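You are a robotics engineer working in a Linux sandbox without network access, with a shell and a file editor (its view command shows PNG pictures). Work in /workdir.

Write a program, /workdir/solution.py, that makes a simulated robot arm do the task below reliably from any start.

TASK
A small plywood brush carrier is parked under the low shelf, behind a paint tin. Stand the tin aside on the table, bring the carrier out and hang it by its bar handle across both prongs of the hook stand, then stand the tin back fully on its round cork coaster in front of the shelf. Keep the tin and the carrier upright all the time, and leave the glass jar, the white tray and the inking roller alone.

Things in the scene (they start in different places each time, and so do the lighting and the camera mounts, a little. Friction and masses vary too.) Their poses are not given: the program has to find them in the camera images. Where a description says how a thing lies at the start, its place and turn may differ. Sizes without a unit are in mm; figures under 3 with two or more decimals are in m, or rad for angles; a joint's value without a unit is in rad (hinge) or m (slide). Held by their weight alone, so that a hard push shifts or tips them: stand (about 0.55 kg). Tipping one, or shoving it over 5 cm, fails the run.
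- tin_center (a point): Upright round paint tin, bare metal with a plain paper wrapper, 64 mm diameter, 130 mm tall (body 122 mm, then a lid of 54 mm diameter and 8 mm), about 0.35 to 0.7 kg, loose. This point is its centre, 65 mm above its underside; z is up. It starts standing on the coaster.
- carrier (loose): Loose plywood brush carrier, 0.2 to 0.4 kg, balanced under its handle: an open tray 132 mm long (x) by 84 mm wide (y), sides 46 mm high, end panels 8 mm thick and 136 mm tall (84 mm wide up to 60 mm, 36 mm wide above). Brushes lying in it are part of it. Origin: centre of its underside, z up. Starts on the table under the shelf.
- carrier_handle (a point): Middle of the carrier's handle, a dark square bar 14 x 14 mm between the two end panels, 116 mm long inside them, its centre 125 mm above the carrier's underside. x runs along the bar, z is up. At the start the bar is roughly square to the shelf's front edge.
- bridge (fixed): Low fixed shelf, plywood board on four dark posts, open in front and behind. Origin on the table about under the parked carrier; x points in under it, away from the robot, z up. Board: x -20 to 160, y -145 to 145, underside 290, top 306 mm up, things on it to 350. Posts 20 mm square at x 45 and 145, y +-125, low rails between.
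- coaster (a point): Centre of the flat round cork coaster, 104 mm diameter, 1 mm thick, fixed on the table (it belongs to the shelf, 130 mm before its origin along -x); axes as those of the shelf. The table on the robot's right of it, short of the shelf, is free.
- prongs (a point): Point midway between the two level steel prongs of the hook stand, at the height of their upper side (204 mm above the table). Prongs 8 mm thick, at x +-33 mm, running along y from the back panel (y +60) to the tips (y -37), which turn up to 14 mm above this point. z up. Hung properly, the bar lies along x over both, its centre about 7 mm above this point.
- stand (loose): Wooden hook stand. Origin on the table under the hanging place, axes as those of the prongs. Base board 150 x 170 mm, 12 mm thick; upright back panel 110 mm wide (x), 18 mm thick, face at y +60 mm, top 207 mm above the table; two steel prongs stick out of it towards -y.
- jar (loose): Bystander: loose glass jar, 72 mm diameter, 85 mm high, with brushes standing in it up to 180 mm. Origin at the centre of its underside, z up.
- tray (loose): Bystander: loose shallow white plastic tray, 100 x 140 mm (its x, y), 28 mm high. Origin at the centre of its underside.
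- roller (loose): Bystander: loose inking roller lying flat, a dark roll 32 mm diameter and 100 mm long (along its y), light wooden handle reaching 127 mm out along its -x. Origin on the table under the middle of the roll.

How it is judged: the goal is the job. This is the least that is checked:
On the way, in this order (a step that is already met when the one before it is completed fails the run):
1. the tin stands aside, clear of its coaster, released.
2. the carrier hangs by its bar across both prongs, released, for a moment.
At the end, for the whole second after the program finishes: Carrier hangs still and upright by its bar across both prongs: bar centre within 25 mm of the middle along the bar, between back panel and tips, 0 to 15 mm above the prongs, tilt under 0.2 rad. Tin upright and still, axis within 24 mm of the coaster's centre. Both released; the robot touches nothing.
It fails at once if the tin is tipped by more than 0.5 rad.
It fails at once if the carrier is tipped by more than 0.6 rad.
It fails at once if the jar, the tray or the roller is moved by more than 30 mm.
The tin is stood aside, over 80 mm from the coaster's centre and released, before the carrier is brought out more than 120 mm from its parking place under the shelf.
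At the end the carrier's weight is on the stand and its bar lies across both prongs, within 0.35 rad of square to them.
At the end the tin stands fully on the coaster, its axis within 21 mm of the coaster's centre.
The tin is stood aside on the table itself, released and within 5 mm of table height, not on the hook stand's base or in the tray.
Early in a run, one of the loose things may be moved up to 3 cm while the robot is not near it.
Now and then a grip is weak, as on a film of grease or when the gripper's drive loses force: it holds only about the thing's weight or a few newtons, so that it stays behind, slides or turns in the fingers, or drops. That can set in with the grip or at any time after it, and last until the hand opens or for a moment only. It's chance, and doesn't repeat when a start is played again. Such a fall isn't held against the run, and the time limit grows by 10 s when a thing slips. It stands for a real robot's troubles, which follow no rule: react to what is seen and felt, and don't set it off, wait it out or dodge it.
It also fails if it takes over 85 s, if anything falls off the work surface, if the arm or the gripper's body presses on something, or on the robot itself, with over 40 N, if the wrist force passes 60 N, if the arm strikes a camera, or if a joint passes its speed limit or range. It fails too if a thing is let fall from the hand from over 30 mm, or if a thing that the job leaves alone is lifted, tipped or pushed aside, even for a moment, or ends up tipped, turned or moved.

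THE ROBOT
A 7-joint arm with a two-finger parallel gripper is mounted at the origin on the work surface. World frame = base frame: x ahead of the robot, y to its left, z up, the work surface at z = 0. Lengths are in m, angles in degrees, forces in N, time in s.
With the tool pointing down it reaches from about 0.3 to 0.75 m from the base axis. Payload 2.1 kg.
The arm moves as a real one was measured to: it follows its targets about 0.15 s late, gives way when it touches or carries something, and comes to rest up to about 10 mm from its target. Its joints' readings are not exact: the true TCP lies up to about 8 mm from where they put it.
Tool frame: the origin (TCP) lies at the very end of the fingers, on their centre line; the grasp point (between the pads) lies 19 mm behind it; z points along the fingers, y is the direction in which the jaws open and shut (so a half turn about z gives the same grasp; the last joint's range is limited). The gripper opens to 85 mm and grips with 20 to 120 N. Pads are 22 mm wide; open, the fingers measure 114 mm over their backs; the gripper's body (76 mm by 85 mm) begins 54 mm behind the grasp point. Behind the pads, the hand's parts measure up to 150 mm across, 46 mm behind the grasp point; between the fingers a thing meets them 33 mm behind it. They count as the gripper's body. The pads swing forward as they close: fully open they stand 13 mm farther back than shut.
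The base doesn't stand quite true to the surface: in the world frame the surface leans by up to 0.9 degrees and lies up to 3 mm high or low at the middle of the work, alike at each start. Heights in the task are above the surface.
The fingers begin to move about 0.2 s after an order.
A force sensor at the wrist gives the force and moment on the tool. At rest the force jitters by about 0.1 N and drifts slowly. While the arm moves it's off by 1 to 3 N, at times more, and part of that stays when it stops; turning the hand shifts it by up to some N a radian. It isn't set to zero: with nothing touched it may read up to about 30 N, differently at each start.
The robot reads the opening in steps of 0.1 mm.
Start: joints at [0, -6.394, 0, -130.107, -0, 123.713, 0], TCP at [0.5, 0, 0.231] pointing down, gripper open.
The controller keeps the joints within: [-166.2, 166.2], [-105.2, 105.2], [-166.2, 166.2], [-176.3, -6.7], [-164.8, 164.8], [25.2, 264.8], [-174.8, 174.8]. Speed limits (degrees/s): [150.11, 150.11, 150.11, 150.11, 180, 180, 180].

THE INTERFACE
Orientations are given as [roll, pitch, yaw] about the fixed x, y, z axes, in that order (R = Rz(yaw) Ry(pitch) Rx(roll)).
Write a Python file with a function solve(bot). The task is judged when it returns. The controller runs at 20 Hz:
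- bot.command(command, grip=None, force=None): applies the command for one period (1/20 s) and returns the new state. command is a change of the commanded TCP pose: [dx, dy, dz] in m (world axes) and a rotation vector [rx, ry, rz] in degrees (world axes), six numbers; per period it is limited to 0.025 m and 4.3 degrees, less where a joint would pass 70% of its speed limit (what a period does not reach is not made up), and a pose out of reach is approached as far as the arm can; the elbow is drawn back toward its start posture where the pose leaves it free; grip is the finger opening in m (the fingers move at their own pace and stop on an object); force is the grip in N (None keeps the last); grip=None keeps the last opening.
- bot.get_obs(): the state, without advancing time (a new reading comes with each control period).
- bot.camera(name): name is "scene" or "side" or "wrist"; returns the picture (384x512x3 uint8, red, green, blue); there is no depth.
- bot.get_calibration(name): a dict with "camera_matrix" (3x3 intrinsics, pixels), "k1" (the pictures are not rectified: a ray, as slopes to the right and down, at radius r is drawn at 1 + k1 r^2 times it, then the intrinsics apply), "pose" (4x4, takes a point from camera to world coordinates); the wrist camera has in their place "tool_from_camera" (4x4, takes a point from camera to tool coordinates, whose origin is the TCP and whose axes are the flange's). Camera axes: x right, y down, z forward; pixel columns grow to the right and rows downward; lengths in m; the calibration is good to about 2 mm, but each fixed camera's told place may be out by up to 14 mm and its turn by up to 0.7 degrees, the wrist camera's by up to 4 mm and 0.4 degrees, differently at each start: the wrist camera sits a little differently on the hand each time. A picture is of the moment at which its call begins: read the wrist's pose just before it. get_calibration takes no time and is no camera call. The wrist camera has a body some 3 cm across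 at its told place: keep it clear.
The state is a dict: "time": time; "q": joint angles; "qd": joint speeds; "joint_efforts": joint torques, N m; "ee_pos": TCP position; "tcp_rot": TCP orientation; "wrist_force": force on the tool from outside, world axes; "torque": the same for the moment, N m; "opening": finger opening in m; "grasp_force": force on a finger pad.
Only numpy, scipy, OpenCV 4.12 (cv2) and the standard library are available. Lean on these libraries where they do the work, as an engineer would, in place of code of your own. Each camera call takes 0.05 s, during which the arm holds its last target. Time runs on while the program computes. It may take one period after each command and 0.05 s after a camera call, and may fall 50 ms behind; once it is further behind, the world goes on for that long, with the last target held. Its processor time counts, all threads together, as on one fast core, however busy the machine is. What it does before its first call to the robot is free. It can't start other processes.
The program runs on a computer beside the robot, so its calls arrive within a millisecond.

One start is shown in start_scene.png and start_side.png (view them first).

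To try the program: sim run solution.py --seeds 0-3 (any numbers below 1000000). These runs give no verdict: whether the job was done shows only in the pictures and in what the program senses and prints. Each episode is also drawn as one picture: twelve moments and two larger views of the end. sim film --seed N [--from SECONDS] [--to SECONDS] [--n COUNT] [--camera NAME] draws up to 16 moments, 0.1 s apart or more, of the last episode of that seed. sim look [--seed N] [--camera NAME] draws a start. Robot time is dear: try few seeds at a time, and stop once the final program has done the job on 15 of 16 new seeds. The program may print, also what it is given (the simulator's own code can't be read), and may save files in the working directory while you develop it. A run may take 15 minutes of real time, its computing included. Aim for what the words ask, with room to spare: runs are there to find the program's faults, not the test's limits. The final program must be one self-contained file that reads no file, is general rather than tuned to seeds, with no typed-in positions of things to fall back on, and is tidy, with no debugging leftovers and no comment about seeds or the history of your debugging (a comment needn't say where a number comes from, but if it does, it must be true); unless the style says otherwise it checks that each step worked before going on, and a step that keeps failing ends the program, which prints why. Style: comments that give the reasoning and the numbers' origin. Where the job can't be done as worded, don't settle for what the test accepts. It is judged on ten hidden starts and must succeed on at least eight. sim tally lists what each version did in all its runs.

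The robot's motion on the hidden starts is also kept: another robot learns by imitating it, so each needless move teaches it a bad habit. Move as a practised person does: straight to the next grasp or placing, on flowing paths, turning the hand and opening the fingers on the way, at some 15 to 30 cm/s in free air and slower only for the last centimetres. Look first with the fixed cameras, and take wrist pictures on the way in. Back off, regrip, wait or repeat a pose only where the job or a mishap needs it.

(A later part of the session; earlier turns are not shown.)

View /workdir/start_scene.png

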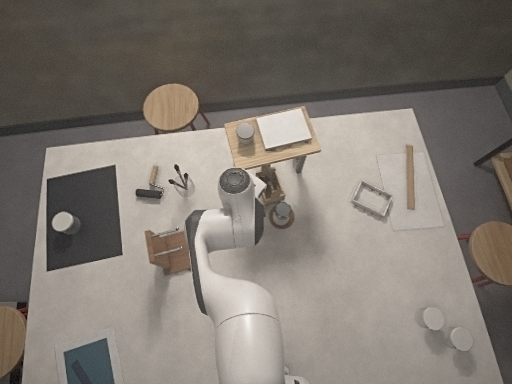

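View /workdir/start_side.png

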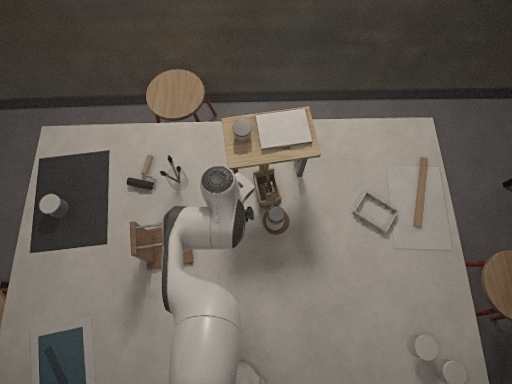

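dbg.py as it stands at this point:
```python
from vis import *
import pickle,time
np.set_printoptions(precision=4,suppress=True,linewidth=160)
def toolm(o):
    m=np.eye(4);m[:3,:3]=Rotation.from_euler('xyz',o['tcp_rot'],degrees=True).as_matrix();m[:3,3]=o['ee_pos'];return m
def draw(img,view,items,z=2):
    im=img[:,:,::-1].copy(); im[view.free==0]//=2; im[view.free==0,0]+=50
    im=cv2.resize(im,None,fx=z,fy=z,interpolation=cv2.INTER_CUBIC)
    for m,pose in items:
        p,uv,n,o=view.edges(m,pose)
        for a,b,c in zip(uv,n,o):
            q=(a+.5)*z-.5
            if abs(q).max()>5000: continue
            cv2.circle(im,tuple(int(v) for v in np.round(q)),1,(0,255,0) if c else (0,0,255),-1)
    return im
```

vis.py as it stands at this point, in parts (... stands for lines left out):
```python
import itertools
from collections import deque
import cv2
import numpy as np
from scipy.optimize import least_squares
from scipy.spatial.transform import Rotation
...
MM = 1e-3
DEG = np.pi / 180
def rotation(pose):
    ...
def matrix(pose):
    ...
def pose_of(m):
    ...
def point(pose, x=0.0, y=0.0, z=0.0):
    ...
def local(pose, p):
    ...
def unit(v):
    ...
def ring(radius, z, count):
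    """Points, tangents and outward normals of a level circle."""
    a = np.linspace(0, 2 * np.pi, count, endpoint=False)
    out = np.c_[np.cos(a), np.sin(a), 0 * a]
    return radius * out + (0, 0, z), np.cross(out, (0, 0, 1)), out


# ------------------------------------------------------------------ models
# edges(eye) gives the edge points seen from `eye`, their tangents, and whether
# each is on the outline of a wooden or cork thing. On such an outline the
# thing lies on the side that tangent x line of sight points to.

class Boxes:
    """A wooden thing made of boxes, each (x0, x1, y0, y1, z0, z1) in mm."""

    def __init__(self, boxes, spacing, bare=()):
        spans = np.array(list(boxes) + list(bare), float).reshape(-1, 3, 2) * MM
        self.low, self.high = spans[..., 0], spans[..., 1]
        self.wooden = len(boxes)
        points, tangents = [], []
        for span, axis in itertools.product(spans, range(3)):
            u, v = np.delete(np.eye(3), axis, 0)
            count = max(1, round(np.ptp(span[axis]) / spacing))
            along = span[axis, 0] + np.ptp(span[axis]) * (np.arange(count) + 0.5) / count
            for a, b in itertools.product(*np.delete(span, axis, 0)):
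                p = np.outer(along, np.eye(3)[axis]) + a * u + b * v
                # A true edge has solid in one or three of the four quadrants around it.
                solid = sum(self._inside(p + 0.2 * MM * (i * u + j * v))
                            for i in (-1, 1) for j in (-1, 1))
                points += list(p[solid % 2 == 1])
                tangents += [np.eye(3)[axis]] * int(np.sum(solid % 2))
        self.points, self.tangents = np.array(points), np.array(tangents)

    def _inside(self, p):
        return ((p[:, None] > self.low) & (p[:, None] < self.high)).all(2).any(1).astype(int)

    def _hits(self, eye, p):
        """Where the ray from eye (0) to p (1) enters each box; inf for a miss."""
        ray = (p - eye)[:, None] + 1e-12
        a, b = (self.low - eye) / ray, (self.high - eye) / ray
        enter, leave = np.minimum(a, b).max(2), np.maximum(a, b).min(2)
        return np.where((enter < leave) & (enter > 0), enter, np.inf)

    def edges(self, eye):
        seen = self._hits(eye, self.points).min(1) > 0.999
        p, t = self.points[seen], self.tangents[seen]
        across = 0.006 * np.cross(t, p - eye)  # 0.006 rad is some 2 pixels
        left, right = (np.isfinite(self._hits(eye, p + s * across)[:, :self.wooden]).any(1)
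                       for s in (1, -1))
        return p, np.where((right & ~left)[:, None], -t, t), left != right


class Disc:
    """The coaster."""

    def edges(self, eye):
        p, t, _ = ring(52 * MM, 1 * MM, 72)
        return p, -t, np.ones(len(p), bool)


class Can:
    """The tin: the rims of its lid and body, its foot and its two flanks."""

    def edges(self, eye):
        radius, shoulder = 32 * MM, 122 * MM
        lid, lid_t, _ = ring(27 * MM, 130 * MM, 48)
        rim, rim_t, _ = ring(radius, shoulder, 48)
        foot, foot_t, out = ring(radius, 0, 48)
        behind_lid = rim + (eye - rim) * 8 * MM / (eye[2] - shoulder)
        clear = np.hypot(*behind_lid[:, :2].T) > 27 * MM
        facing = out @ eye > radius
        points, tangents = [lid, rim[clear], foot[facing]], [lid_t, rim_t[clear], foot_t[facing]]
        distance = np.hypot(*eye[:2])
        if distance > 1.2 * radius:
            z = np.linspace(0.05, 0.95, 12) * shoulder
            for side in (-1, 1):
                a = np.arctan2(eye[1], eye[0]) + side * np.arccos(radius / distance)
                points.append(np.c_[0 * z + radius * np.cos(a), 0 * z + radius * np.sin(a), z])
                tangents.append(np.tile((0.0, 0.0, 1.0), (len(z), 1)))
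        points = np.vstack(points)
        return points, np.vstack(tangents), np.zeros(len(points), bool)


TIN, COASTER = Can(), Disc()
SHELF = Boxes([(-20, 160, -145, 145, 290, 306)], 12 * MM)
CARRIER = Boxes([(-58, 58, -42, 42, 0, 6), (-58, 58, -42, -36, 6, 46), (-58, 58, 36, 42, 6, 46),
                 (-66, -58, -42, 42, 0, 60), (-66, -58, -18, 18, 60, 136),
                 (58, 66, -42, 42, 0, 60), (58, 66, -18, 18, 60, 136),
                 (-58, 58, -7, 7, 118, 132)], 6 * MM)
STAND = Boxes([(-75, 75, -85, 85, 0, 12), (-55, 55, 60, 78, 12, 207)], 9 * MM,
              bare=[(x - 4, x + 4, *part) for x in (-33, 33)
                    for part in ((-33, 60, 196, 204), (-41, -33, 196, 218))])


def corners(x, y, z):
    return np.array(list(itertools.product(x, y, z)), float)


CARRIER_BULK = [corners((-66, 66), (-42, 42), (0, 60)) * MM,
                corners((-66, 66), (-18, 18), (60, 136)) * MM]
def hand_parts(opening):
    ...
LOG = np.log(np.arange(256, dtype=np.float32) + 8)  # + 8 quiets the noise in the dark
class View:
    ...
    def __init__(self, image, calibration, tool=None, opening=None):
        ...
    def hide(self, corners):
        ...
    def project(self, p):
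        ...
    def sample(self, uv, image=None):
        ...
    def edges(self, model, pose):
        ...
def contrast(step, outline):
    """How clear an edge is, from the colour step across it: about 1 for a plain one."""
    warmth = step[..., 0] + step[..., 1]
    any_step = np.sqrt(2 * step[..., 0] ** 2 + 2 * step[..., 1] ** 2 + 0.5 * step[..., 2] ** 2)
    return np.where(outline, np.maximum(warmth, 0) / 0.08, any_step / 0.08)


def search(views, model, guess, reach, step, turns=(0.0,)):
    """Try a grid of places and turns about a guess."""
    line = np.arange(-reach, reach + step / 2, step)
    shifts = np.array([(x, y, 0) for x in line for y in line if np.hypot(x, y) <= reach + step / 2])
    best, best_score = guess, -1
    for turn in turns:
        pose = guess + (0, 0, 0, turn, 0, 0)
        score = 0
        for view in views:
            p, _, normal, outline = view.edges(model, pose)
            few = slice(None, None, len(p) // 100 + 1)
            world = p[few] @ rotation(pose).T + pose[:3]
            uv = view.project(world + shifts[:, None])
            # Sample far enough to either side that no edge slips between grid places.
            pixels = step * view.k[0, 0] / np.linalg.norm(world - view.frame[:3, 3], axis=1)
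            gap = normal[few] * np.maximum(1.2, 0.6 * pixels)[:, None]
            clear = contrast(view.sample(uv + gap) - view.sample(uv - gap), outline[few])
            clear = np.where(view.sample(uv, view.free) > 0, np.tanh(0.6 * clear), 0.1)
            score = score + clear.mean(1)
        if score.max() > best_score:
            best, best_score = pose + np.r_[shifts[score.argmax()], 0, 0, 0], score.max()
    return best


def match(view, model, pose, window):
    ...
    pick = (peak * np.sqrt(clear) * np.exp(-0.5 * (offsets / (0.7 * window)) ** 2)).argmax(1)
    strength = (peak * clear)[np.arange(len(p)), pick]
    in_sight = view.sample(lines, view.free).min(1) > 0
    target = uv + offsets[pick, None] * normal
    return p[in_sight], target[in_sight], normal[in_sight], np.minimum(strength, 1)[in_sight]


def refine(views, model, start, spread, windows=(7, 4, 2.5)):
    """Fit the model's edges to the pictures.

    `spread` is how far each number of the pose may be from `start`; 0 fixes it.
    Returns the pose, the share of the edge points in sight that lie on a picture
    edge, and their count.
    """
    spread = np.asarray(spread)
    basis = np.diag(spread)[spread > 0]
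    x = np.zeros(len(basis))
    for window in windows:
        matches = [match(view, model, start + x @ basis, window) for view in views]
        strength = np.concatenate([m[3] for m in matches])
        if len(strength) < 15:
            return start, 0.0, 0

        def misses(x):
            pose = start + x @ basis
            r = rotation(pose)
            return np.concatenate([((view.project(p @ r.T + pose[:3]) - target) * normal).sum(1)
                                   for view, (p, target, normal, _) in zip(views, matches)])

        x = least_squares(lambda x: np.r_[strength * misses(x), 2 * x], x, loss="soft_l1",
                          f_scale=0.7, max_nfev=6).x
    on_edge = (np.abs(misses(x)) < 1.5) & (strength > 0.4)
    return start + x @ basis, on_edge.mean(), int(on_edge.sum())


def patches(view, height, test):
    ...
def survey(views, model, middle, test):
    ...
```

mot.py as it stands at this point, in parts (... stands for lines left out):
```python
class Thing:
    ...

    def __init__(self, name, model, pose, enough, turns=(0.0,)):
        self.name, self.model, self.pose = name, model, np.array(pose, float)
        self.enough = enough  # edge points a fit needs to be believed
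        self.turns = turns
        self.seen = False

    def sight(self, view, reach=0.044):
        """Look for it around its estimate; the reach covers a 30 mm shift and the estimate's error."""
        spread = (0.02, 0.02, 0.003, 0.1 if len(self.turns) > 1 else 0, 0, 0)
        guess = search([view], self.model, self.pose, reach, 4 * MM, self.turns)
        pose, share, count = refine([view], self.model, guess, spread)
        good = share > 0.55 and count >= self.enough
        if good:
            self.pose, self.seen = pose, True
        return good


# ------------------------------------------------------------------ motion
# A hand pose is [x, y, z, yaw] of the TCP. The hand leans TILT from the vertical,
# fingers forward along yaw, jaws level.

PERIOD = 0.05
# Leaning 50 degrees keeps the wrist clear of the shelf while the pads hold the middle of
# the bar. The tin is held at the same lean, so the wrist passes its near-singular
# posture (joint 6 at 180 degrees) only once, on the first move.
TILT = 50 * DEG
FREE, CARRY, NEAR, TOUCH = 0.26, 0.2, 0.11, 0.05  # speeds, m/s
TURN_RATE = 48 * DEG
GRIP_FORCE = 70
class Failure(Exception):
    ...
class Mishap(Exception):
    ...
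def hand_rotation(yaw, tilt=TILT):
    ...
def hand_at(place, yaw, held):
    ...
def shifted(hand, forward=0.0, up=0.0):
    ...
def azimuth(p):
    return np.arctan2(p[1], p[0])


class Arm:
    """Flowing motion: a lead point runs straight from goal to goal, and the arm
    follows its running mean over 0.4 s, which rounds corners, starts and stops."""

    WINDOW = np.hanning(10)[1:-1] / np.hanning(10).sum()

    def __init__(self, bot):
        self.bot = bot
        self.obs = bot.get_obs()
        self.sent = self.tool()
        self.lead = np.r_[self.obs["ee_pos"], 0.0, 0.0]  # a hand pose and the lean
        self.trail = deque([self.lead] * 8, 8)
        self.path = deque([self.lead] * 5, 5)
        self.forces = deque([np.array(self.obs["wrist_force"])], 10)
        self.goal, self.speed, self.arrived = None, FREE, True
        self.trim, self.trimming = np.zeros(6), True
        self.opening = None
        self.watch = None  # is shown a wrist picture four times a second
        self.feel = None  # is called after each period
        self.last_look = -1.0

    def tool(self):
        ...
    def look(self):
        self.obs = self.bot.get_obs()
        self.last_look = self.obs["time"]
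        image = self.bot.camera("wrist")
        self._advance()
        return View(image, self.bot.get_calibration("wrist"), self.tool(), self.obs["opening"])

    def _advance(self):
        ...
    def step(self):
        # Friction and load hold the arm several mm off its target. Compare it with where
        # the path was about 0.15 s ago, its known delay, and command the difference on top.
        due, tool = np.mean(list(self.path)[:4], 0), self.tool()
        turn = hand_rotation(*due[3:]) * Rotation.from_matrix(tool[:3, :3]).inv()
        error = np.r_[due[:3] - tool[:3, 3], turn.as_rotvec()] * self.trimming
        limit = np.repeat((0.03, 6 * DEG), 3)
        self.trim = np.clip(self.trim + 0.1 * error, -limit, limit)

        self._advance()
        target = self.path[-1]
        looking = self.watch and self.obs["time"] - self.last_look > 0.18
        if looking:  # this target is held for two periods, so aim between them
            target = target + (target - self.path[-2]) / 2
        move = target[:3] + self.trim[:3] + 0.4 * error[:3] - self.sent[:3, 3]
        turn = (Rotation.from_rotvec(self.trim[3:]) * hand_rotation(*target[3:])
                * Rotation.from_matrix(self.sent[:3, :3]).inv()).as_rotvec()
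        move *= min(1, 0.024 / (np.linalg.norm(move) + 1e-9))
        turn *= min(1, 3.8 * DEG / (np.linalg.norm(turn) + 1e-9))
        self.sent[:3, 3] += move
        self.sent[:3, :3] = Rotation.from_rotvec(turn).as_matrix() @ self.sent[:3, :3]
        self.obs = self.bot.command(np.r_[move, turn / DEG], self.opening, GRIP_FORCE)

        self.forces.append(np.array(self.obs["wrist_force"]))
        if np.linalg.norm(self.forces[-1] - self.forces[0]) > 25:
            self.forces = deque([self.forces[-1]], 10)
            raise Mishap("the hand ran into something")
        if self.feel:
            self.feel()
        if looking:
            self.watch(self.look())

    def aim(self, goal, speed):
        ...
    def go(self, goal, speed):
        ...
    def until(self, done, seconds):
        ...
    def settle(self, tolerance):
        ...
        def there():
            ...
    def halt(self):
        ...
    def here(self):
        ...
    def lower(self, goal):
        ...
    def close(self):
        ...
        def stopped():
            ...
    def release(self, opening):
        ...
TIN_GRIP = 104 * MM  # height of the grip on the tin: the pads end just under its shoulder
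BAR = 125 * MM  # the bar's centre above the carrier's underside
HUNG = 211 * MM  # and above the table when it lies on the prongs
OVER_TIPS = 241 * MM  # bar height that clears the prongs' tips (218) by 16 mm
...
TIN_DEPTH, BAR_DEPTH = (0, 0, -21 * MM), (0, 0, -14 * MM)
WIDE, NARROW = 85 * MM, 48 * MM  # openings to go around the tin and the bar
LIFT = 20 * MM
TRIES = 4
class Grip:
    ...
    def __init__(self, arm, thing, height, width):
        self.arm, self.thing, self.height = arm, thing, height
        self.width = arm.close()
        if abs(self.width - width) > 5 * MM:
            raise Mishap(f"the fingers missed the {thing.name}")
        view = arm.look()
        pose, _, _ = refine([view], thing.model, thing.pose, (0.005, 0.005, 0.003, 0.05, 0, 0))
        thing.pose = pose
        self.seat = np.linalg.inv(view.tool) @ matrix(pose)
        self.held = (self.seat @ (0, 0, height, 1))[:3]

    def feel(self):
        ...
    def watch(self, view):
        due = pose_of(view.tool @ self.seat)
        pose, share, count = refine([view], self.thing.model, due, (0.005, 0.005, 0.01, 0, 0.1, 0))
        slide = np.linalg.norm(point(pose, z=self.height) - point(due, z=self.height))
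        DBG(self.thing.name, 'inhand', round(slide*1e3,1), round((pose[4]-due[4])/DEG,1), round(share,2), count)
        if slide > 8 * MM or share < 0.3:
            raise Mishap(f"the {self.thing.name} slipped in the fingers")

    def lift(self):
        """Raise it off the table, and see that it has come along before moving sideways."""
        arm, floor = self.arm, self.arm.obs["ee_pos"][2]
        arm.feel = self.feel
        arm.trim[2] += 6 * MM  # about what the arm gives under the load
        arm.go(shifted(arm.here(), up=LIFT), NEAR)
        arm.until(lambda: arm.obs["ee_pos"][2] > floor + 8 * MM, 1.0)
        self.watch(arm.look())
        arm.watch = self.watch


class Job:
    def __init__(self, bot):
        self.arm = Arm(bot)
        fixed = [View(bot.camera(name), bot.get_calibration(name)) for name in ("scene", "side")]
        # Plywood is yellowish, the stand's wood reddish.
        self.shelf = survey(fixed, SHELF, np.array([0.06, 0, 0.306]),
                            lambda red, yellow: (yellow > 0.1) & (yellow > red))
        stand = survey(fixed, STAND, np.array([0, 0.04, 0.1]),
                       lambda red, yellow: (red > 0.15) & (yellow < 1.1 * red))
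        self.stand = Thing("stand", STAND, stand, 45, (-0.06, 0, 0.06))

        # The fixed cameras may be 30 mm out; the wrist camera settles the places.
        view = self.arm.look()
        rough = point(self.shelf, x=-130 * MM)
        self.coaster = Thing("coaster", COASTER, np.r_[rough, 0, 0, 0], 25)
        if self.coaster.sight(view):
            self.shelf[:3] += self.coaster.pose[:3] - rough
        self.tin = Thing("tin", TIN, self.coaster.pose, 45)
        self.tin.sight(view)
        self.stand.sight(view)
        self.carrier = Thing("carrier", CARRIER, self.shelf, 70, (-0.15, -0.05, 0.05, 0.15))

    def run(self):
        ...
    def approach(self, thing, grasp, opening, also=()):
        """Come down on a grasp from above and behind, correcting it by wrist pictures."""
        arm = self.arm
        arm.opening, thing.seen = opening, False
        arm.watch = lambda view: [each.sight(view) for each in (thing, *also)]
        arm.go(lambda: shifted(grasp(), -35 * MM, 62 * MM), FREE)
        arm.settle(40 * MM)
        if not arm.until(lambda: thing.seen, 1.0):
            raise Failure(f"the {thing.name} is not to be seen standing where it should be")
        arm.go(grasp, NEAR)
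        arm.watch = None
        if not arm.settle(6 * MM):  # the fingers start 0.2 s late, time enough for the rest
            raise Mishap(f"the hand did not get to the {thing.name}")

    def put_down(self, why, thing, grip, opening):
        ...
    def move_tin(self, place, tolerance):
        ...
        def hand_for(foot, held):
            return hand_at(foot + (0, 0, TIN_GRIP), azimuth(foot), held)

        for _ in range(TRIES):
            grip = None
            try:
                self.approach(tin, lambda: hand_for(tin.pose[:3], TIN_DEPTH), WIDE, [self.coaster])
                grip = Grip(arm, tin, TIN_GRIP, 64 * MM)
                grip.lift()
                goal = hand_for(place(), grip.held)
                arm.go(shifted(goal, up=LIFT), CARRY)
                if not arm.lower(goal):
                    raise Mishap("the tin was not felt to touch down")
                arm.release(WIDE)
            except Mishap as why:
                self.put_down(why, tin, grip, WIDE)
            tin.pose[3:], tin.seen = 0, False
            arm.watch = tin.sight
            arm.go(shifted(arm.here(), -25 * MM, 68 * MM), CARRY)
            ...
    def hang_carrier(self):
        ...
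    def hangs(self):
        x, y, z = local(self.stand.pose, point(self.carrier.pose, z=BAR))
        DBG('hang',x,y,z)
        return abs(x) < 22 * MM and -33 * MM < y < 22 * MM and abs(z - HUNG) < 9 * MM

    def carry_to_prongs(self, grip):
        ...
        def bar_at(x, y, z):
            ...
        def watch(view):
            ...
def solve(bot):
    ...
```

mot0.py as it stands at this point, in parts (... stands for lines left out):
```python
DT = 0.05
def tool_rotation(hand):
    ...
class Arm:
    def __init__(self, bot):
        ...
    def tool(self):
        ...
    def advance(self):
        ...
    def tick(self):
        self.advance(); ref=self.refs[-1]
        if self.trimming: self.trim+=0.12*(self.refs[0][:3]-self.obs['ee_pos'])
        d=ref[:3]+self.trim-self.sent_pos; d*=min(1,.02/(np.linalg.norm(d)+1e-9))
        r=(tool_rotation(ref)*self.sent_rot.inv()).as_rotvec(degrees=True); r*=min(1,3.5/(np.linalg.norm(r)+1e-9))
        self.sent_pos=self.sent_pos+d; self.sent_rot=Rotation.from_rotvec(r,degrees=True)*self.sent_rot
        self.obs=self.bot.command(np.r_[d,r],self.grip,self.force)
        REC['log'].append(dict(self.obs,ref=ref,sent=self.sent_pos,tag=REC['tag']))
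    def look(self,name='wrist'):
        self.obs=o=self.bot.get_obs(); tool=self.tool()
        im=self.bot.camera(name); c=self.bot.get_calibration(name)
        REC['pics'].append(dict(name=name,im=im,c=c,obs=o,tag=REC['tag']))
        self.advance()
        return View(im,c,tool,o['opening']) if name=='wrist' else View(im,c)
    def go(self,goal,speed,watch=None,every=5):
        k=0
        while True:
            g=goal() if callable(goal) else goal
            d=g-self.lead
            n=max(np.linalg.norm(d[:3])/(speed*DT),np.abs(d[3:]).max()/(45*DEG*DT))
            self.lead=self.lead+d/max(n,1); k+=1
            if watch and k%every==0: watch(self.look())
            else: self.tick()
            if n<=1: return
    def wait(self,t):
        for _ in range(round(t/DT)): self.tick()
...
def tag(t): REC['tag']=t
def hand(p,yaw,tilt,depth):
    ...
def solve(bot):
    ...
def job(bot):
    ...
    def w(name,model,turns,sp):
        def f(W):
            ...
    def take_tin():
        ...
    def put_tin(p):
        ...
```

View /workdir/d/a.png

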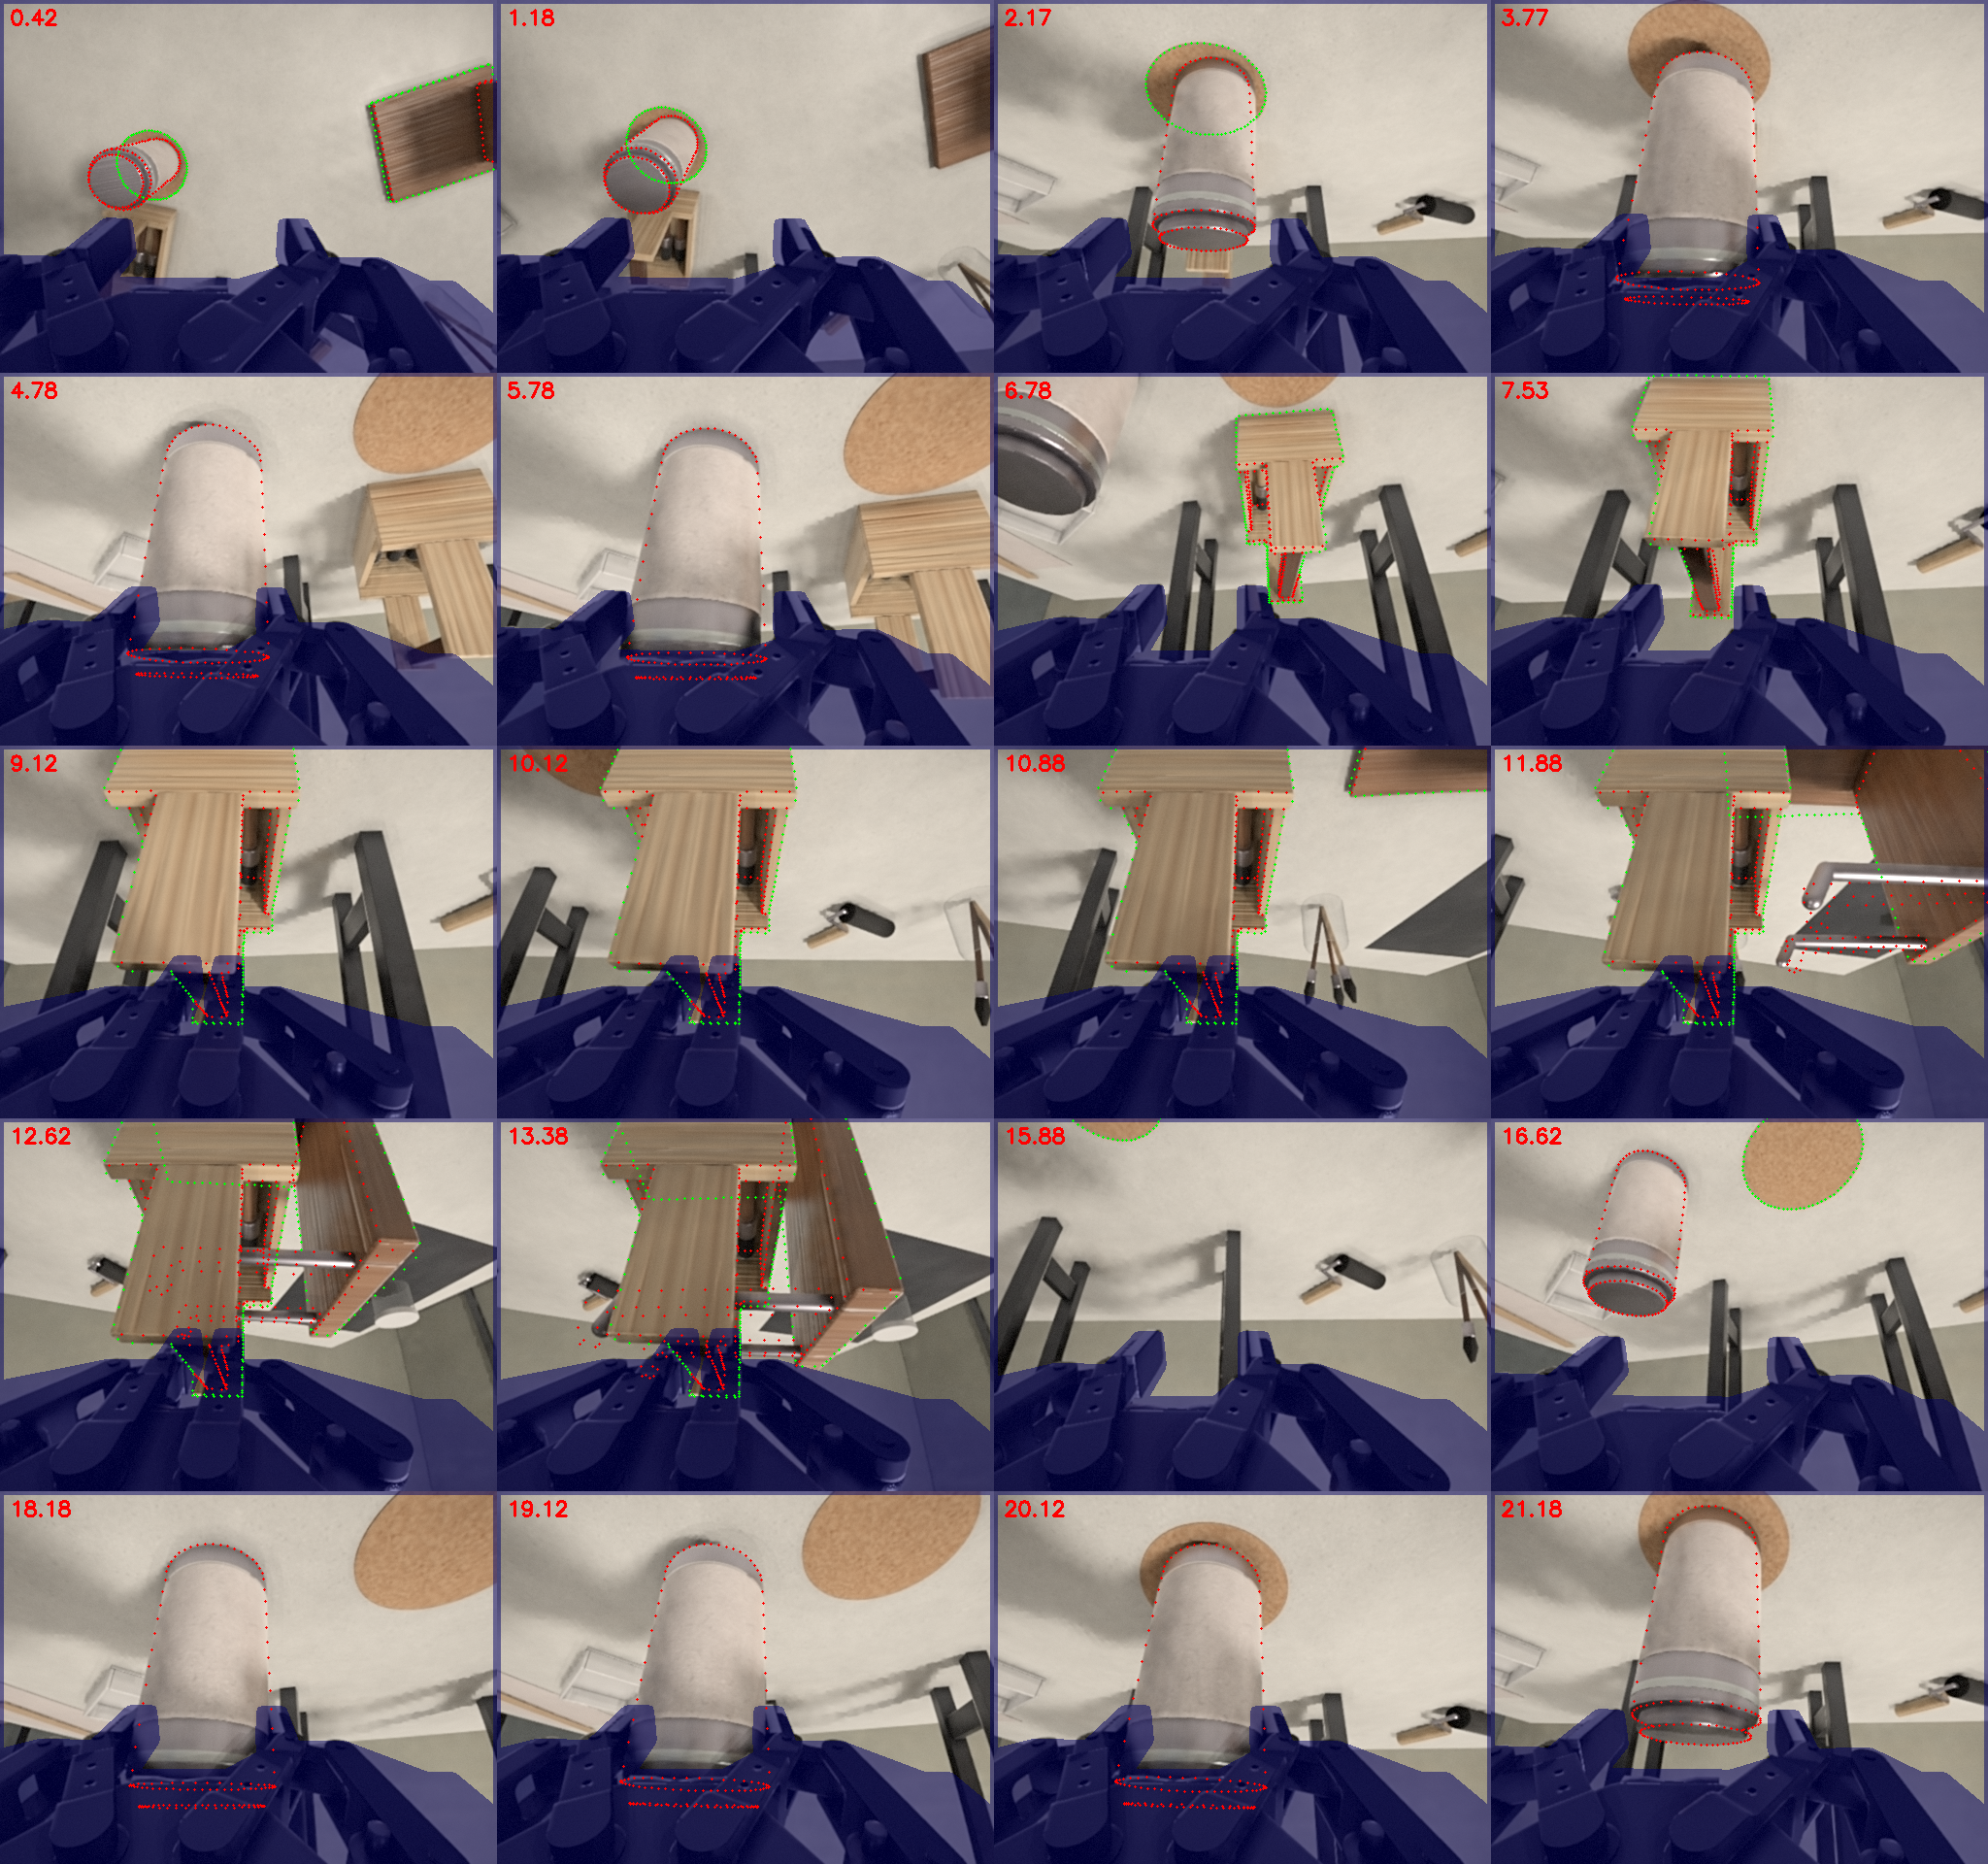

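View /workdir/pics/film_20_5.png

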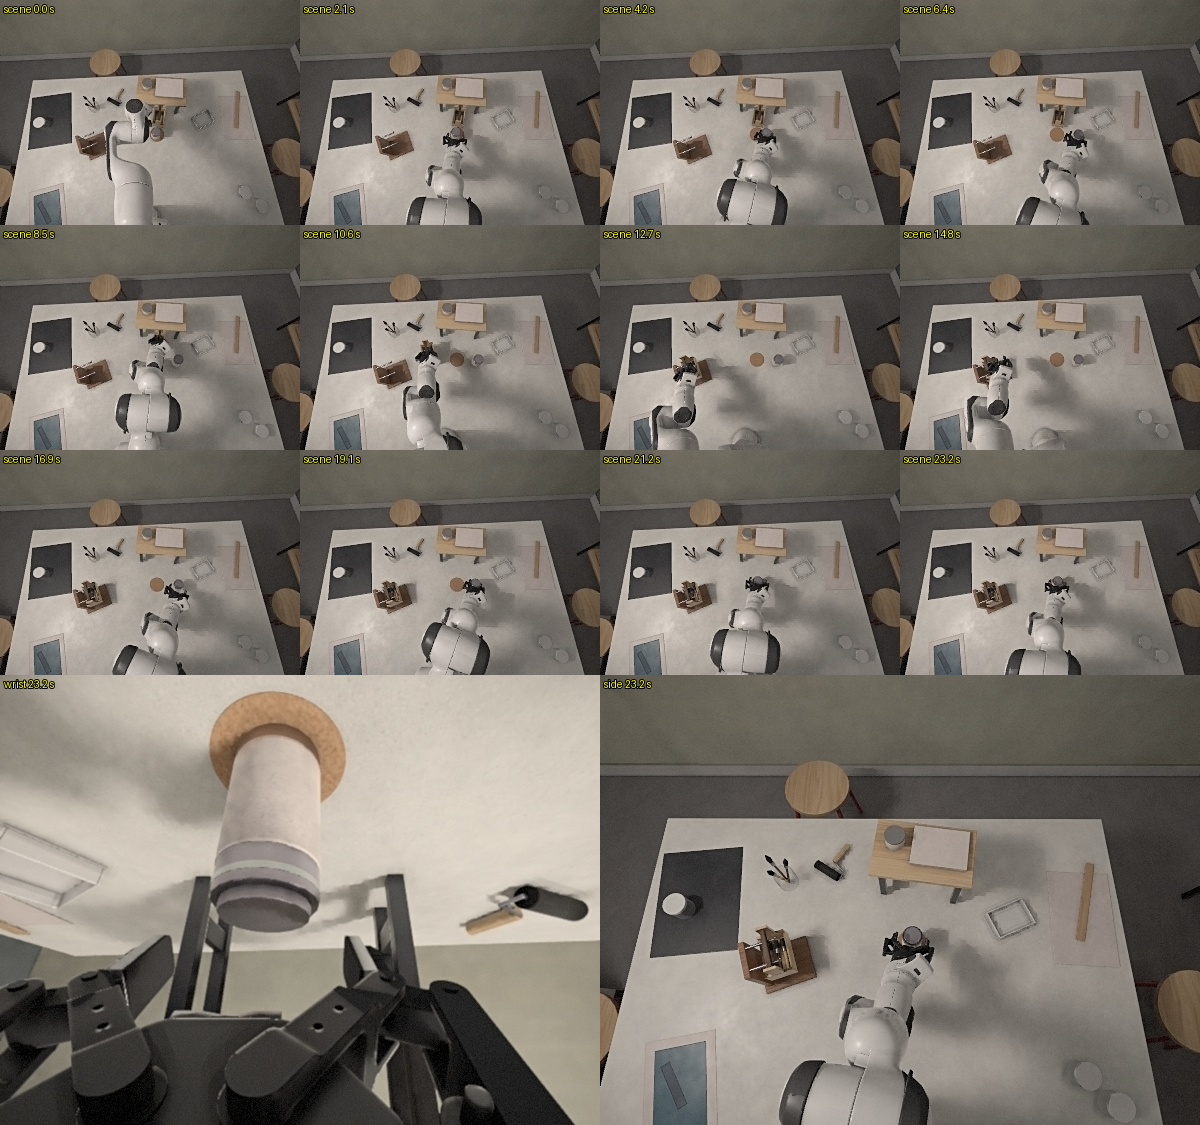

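```bash
cd /workdir; cat > t2.py <<'E'
from dbg import *
import vis
R=pickle.load(open('d/r1194550.pkl','rb'));ims=[]
for p in R['pics']:
    t=p['obs']['time']
    if p['name']=='wrist' and 10.8<t<13.2:
        v=View(p['im'],p['c'],toolm(p['obs']),p['obs']['opening']);c=p['fits'][0][1][0]
        for part in CARRIER_BULK: v.hide(part@rotation(c).T+c[:3])
        r=refine([v],STAND,np.array([.434,.322,.008,19.5*DEG,0,0]),(.02,.02,.01,.1,0,0),(14,7,4,2.5))
        print(t,r)
        ims.append(draw(p['im'],v,[(STAND,r[0])],3)[:900,700:])
cv2.imwrite('d/a.png',np.vstack([np.hstack([ims[i] for i in r]) for r in ((2,4),(5,7))]))
# ring heights of the tin
for p in R['pics']:
    if p['name']=='wrist' and any(abs(p['obs']['time']-t)<.02 for t in (1.93,2.17,16.88,17.12)):
        v=View(p['im'],p['c'],toolm(p['obs']),p['obs']['opening']);c=p['fits'][0][1][0]
        a=np.arctan2(*(v.frame[:2,3]-c[:2])[::-1])+np.linspace(-.8,.8,15);z=np.arange(-5,125,.5)*MM
        P=c[:3]+np.stack([.032*np.cos(a)+0*z[:,None],.032*np.sin(a)+0*z[:,None],z[:,None]+0*a],-1)
        s=v.sample(v.project(P)).mean(1);g=contrast(s[4:]-s[:-4],False)
        print([(round(z[i+2]*1e3),round(float(g[i]),1)) for i in range(1,len(g)-1) if g[i]>g[i-1] and g[i]>g[i+1] and g[i]>.3])
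# lag model
L=R['log'];t=np.array([o['time'] for o in L]);tt=np.arange(t[0],t[-1],.05)
S=np.array([o['sent'] for o in L])[np.searchsorted(t,tt+.01)-1];M=np.array([np.interp(tt,t,m) for m in np.array([o['ee_pos'] for o in L]).T]).T
dS,dM=np.diff(S,axis=0),np.diff(M,axis=0)
for ax in range(3):
    n=14;A=np.array([dS[i-n+1:i+1,ax][::-1] for i in range(n,len(dS))]);b=dM[n:,ax]
    D=np.diff(np.eye(n),2,axis=0)*.02
    w=np.linalg.lstsq(np.vstack([A,D]),np.r_[b,np.zeros(n-2)],rcond=None)[0];print(w.round(2),w.sum(),w@np.arange(n))
E
python3 t2.py
```

View /workdir/d/a.png

```text
10.875 (array([0.4299, 0.3246, 0.007 , 0.3248, 0.    , 0.    ]), np.float64(0.9615384615384616), 25)
11.125 (array([0.4281, 0.3222, 0.0084, 0.3276, 0.    , 0.    ]), np.float64(0.7833333333333333), 47)
11.375 (array([0.4276, 0.3198, 0.0093, 0.3339, 0.    , 0.    ]), np.float64(0.819672131147541), 50)
11.625 (array([0.4281, 0.3188, 0.0089, 0.3435, 0.    , 0.    ]), np.float64(0.7536231884057971), 52)
11.875 (array([0.4277, 0.3173, 0.0102, 0.3358, 0.    , 0.    ]), np.float64(0.5833333333333334), 70)
12.125 (array([0.4306, 0.3206, 0.0082, 0.3418, 0.    , 0.    ]), np.float64(0.5539568345323741), 77)
12.375 (array([0.43  , 0.3151, 0.0096, 0.3792, 0.    , 0.    ]), np.float64(0.7264957264957265), 85)
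12.625 (array([0.4297, 0.3153, 0.0086, 0.318 , 0.    , 0.    ]), np.float64(0.686046511627907), 59)
12.875 (array([0.4316, 0.3164, 0.0076, 0.3229, 0.    , 0.    ]), np.float64(0.7105263157894737), 54)
13.125 (array([0.4307, 0.3153, 0.0089, 0.3375, 0.    , 0.    ]), np.float64(0.6781609195402298), 59)
[(-2, 0.8), (10, 1.4), (96, 0.6), (98, 1.9), (102, 0.4), (110, 1.0), (115, 1.1), (122, 4.5)]
[(-3, 0.9), (-2, 0.9), (12, 1.5), (96, 0.6), (99, 1.6), (101, 0.6), (111, 1.2), (116, 1.3), (122, 4.6)]
[(9, 0.7), (96, 0.5), (98, 2.1), (102, 0.4), (110, 1.1), (115, 1.3), (122, 5.4)]
[(9, 0.7), (96, 0.6), (98, 2.3), (102, 0.5), (111, 1.1), (115, 1.3), (122, 5.5)]
[-0.1   0.03  0.16  0.25  0.25  0.22  0.12  0.05  0.   -0.02  0.   -0.01 -0.01 -0.02] 0.9255758012044862 3.5329093795194453
[-0.03  0.08  0.21  0.29  0.28  0.23  0.11  0.03 -0.05 -0.09 -0.09 -0.05  0.02  0.05] 0.9867660089743763 2.684920115117336
[-0.09  0.05  0.18  0.26  0.25  0.22  0.13  0.07  0.01 -0.02 -0.03 -0.03 -0.02 -0.01] 0.9660127859024477 3.5049632518242304
```

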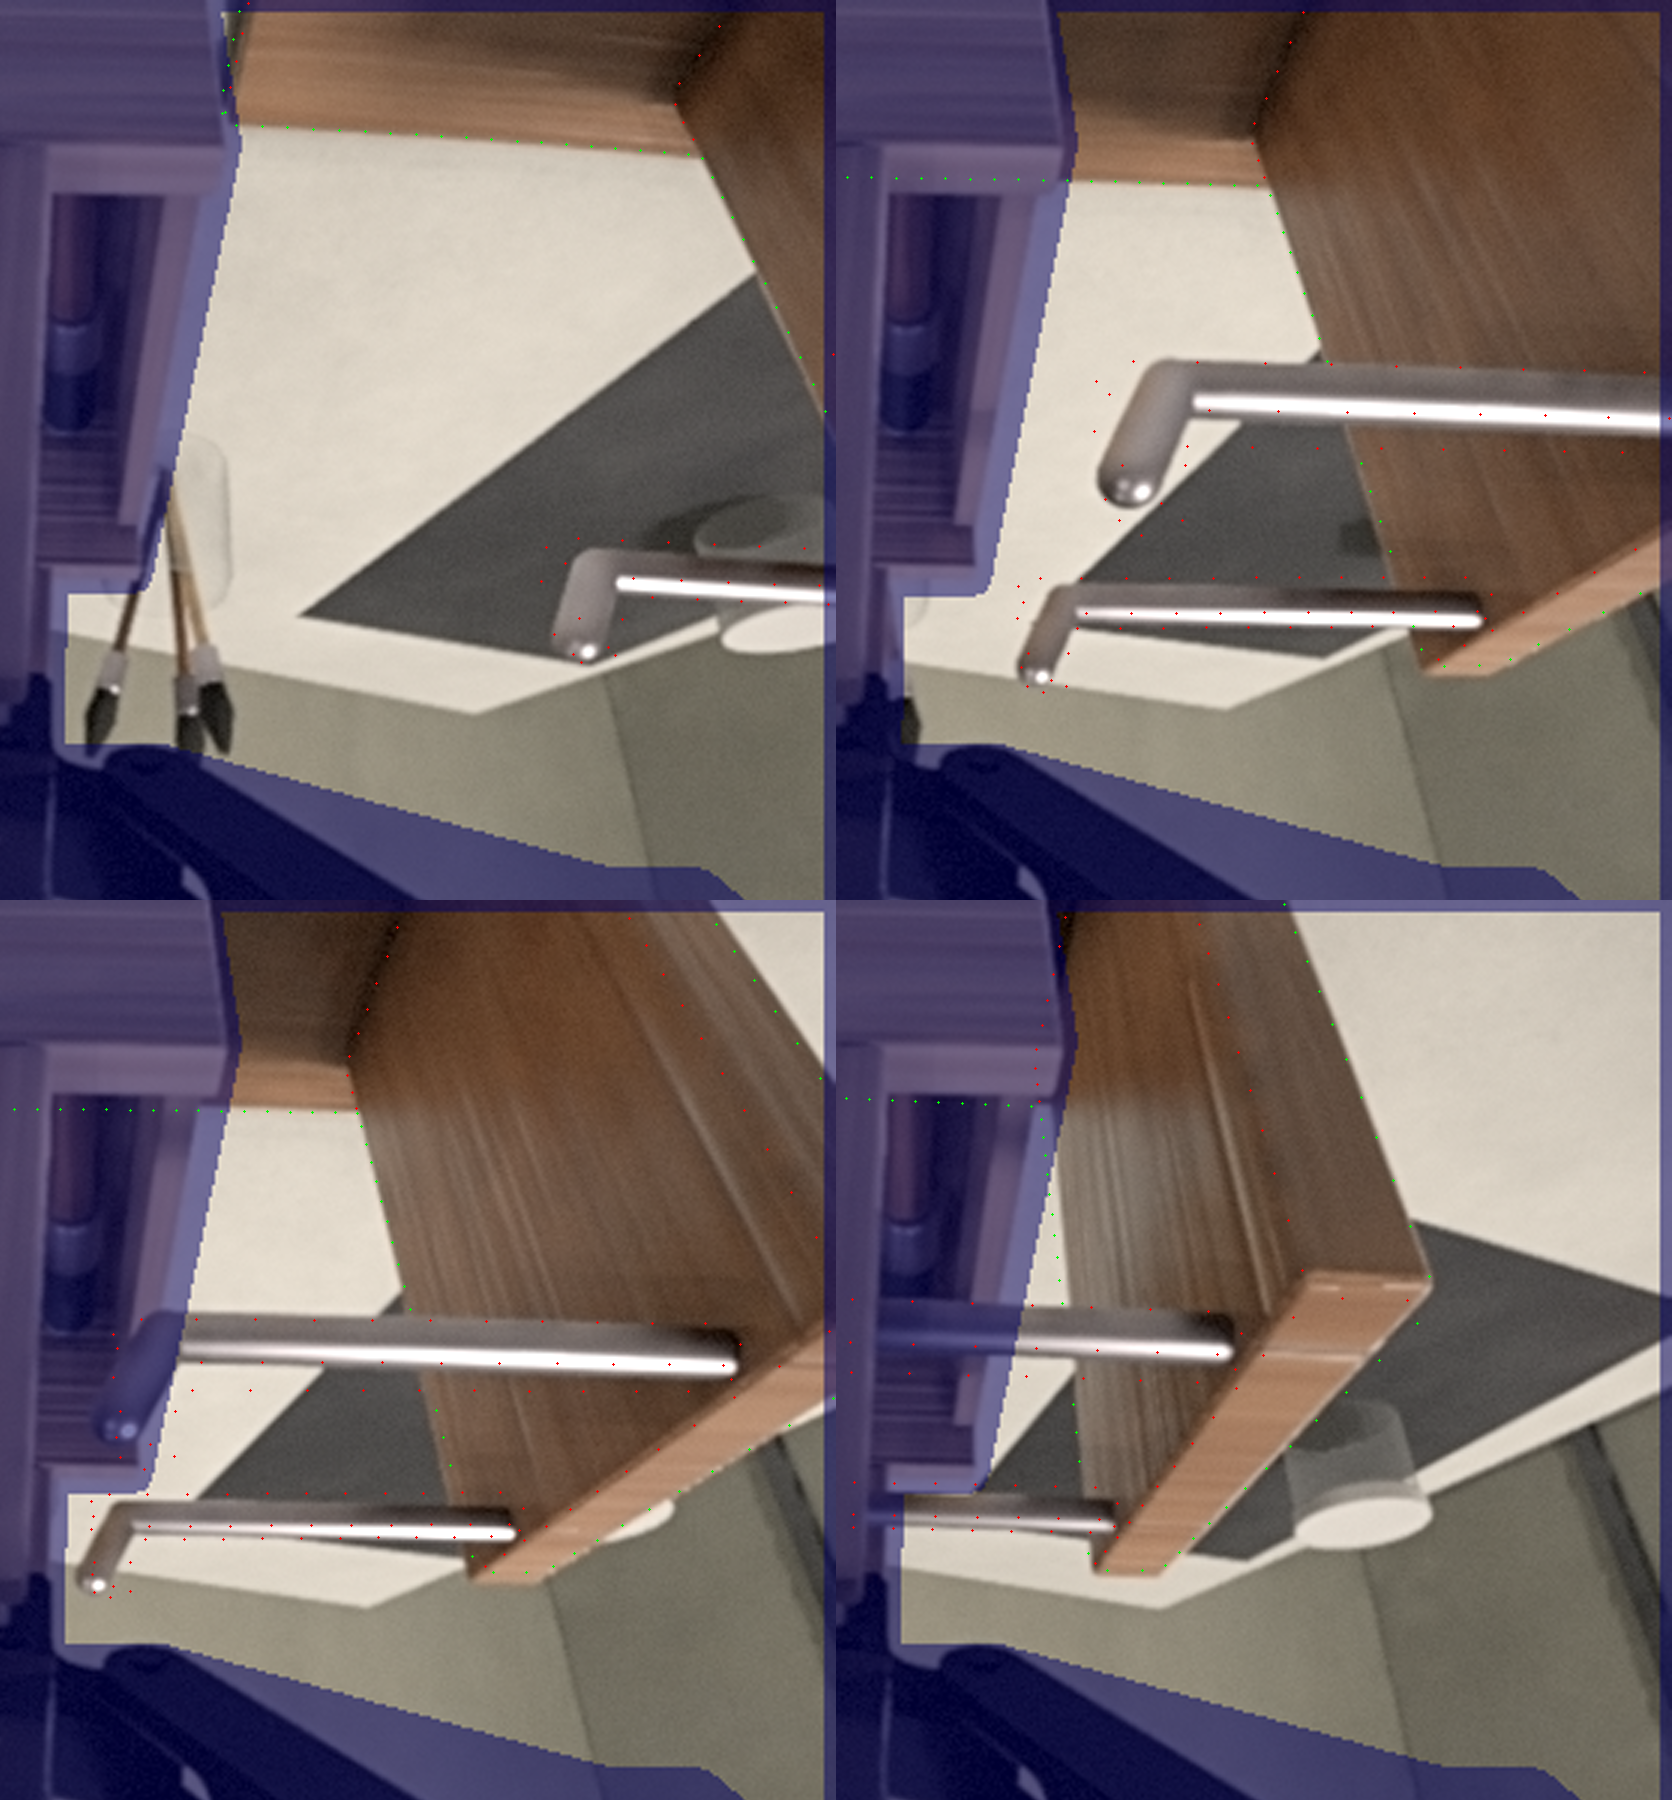

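```bash
cd /workdir; python3 - <<'E'
s=open('vis.py').read()
def rep(a,b):
    global s
    assert a in s,a
    s=s.replace(a,b)
rep('''    def __init__(self, boxes, spacing, bare=()):
        spans = np.array(list(boxes) + list(bare), float).reshape(-1, 3, 2) * MM
''','''    def __init__(self, boxes, spacing):
        spans = np.array(boxes, float).reshape(-1, 3, 2) * MM
''')
rep("        self.wooden = len(boxes)\n","")
rep('''        left, right = (np.isfinite(self._hits(eye, p + s * across)[:, :self.wooden]).any(1)
                       for s in (1, -1))
''','''        left, right = (np.isfinite(self._hits(eye, p + s * across)).any(1) for s in (1, -1))
''')
rep('''class Disc:''','''class HookStand(Boxes):
    """Base board, back panel, and the flanks of the two round prongs."""

    def __init__(self):
        super().__init__([(-75, 75, -85, 85, 0, 12), (-55, 55, 60, 78, 12, 207)], 6 * MM)

    def edges(self, eye):
        p, t, outline = super().edges(eye)
        axis = np.array([(x, y, 200) for x in (-33, 33) for y in range(-24, 58, 6)]) * MM
        across = 4 * MM * unit(np.cross((0, 1, 0), axis - eye))
        flanks = np.vstack([axis + across, axis - across])
        return (np.vstack([p, flanks]), np.vstack([t, 0 * flanks + (0, 1, 0)]),
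                np.r_[outline, np.zeros(len(flanks), bool)])


class Disc:''')
a=s.index("STAND = Boxes"); b=s.index("def corners")
s=s[:a]+"\n\n"+s[b:]
rep("TIN, COASTER = Can(), Disc()","TIN, COASTER, STAND = Can(), Disc(), HookStand()")
rep('''its foot and its two flanks."""''','''its foot, its wrapper's edges and its flanks."""''')
rep('''        foot, foot_t, out = ring(radius, 0, 48)
''','')
rep("rim, rim_t, _ = ring","rim, rim_t, out = ring")
rep('''        points, tangents = [lid, rim[clear], foot[facing]], [lid_t, rim_t[clear], foot_t[facing]]
''','''        points, tangents = [lid, rim[clear]], [lid_t, rim_t[clear]]
        for z in (0, 10 * MM, 98 * MM):  # the wrapper's heights are read from wrist pictures
            points.append(rim[facing] + (0, 0, z - shoulder))
            tangents.append(rim_t[facing])
''')
rep("np.where(outline, np.maximum(warmth, 0) / 0.08, any_step / 0.08)","np.where(outline, np.maximum(warmth + 0.2 * any_step, 0), any_step) / 0.08")
rep("            score = score + clear.mean(1)\n","            score = score + clear.mean(1)\n        score = score - 0.2 * np.hypot(*shifts[:, :2].T)  # in a tie, stay near the guess\n")
rep("windows=(7, 4, 2.5)","windows=(10, 5, 2.5)")
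rep('''    return start + x @ basis, on_edge.mean(), int(on_edge.sum())''','''    normals = np.vstack([m[2] for m in matches])[on_edge]
    return start + x @ basis, on_edge.mean(), np.linalg.eigvalsh(normals.T @ normals)[0]''')
open('vis.py','w').write(s)

s=open('mot.py').read()
a=s.index("    def sight(self"); b=s.index("# ------------------------------------------------------------------ motion")
s=s[:a]+'''    def sight(self, view, reach=0.044):
        """Look for it around its estimate; the reach covers a 30 mm shift and the estimate's error."""
        turn = 0.1 if len(self.turns) > 1 else 0
        spread = (0.02, 0.02, 0.004, turn, 0.004, 0.004)
        start = np.r_[self.pose[:4], 0, 0]
        fits = [refine([view], self.model, start, spread)]
        if not self.seen or fits[0][1] < 0.7:
            guess = search([view], self.model, start, reach, 4 * MM, self.turns)
            fits.append(refine([view], self.model, guess, spread))
        fits = [fit for fit in fits if fit[1] > 0.55 and fit[2] >= self.enough]
        if fits:
            self.pose, self.seen = max(fits, key=lambda fit: fit[1])[0], True
        return bool(fits)


'''+s[b:]
rep('STAND, stand, 45,','STAND, stand, 7,');rep("0, 0, 0], 25)","0, 0, 0], 8)");rep("self.coaster.pose, 45)","self.coaster.pose, 12)");rep("self.shelf, 70, (","self.shelf, 20, (")
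a=s.index("        # Friction and load hold"); b=s.index("        self.obs = self.bot.command")
s=s[:a]+'''        if self.trimming:
            # Friction and load hold the arm several mm off its targets. What the recent
            # targets and the arm's known lag do not explain is commanded on top.
            due, tool = self.LAG @ np.array(self.targets), self.tool()
            turn = (Rotation.from_rotvec(due[3:6]) * hand_rotation(*due[6:])
                    * Rotation.from_matrix(tool[:3, :3]).inv())
            limit = np.repeat((0.03, 6 * DEG), 3)
            offset = np.clip(np.r_[due[:3] - tool[:3, 3], turn.as_rotvec()], -limit, limit)
            self.trim += np.repeat((0.22, 0.1), 3) * (offset - self.trim)

        self._advance()
        target = self.path[-1]
        looking = self.watch and self.obs["time"] - self.last_look > 0.18
        if looking:  # this target is held for two periods, so aim between them
            target = target + (target - self.path[-2]) / 2
        move = target[:3] + self.trim[:3] - self.sent[:3, 3]
        turn = (Rotation.from_rotvec(self.trim[3:]) * hand_rotation(*target[3:])
                * Rotation.from_matrix(self.sent[:3, :3]).inv()).as_rotvec()
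        move *= min(1, 0.024 / (np.linalg.norm(move) + 1e-9))
        turn *= min(1, 3.8 * DEG / (np.linalg.norm(turn) + 1e-9))
        self.sent[:3, 3] += move
        self.sent[:3, :3] = Rotation.from_rotvec(turn).as_matrix() @ self.sent[:3, :3]
        self.targets.appendleft(np.r_[self.sent[:3, 3], self.trim[3:], target[3:]])
'''+s[b:]
rep('''np.hanning(10).sum()
''','''np.hanning(10).sum()
    # Weight of the last targets, newest first, in the arm's pose; fitted to logged moves.
    LAG = np.array([0.02, 0.1, 0.21, 0.26, 0.22, 0.13, 0.06])
''')
rep('''        self.path = deque([self.lead] * 5, 5)
''','''        self.path = deque([self.lead] * 2, 2)
        self.targets = deque([np.r_[self.obs["ee_pos"], np.zeros(5)]] * 7, 7)
''')
rep('''        self._advance()
        return View''','''        self._advance()
        self.targets.appendleft(self.targets[0])
        return View''')
rep("arm.trim[2] += 6 * MM","arm.trim[2] += 5 * MM");rep("LIFT = 20","LIFT = 18")
rep("shifted(grasp(), -35 * MM, 62 * MM)","shifted(grasp(), -25 * MM, 62 * MM)")
rep("shifted(arm.here(), -25 * MM, 68 * MM)","shifted(arm.here(), up=72 * MM)")
rep('''        pose, _, _ = refine([view], thing.model, thing.pose, (0.005, 0.005, 0.003, 0.05, 0, 0))
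''','''        pose, self.share, _ = refine([view], thing.model, thing.pose, (0.01, 0.01, 0.01, 0.05, 0.02, 0.02))
''')
rep("(0.005, 0.005, 0.01, 0, 0.1, 0))","(0.005, 0.005, 0.01, 0, 0.05, 0))")
rep("round(slide*1e3,1), round((pose[4]-due[4])/DEG,1), round(share,2), count)","'%.1f %.1f %.2f'%(slide*1e3,(pose[4]-due[4])/DEG,share/self.share))")
rep("DBG('hang',x,y,z)","DBG('hang','%.0f %.0f %.0f'%(x*1e3,y*1e3,z*1e3))")
open('mot.py','w').write(s)
E
cat vis.py mot.py wrap.py > dev.py; sim run dev.py --seeds 7,8,12 | tee d/out.txt
```

```text
seed 7: ran (4.7 s, 0.35 s of it while the program computed)
  peaks (forces smoothed over 0.04 s; joint_speed as a share of its limit): {'wrist_N': 1.84, 'joint_speed': 0.47}
  printed:
    Stopped: the tin is not to be seen standing where it should be
    rec 1167885 q4min -136.3 q3 14 q5 17 qdmax 72
seed 8: ran (28.8 s, 0.75 s of it while the program computed)
  peaks (forces smoothed over 0.04 s; joint_speed as a share of its limit): {'wrist_N': 5.95, 'joint_speed': 0.6}
  printed:
    the carrier slid out of the fingers; trying again
    the carrier slid out of the fingers; trying again
    rec 1167458 q4min -171.2 q3 86 q5 38 qdmax 98
seed 12: ran (23.03 s, 0.63 s of it while the program computed)
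  peaks (forces smoothed over 0.04 s; joint_speed as a share of its limit): {'wrist_N': 6.12, 'joint_speed': 0.6}
  printed:
    rec 1200163 q4min -166.0 q3 40 q5 95 qdmax 99
seed 7 drawn, picture: /workdir/pics/film_23_7.png
seed 8 drawn, picture: /workdir/pics/film_23_8.png
seed 12 drawn, picture: /workdir/pics/film_23_12.png
3 run
```

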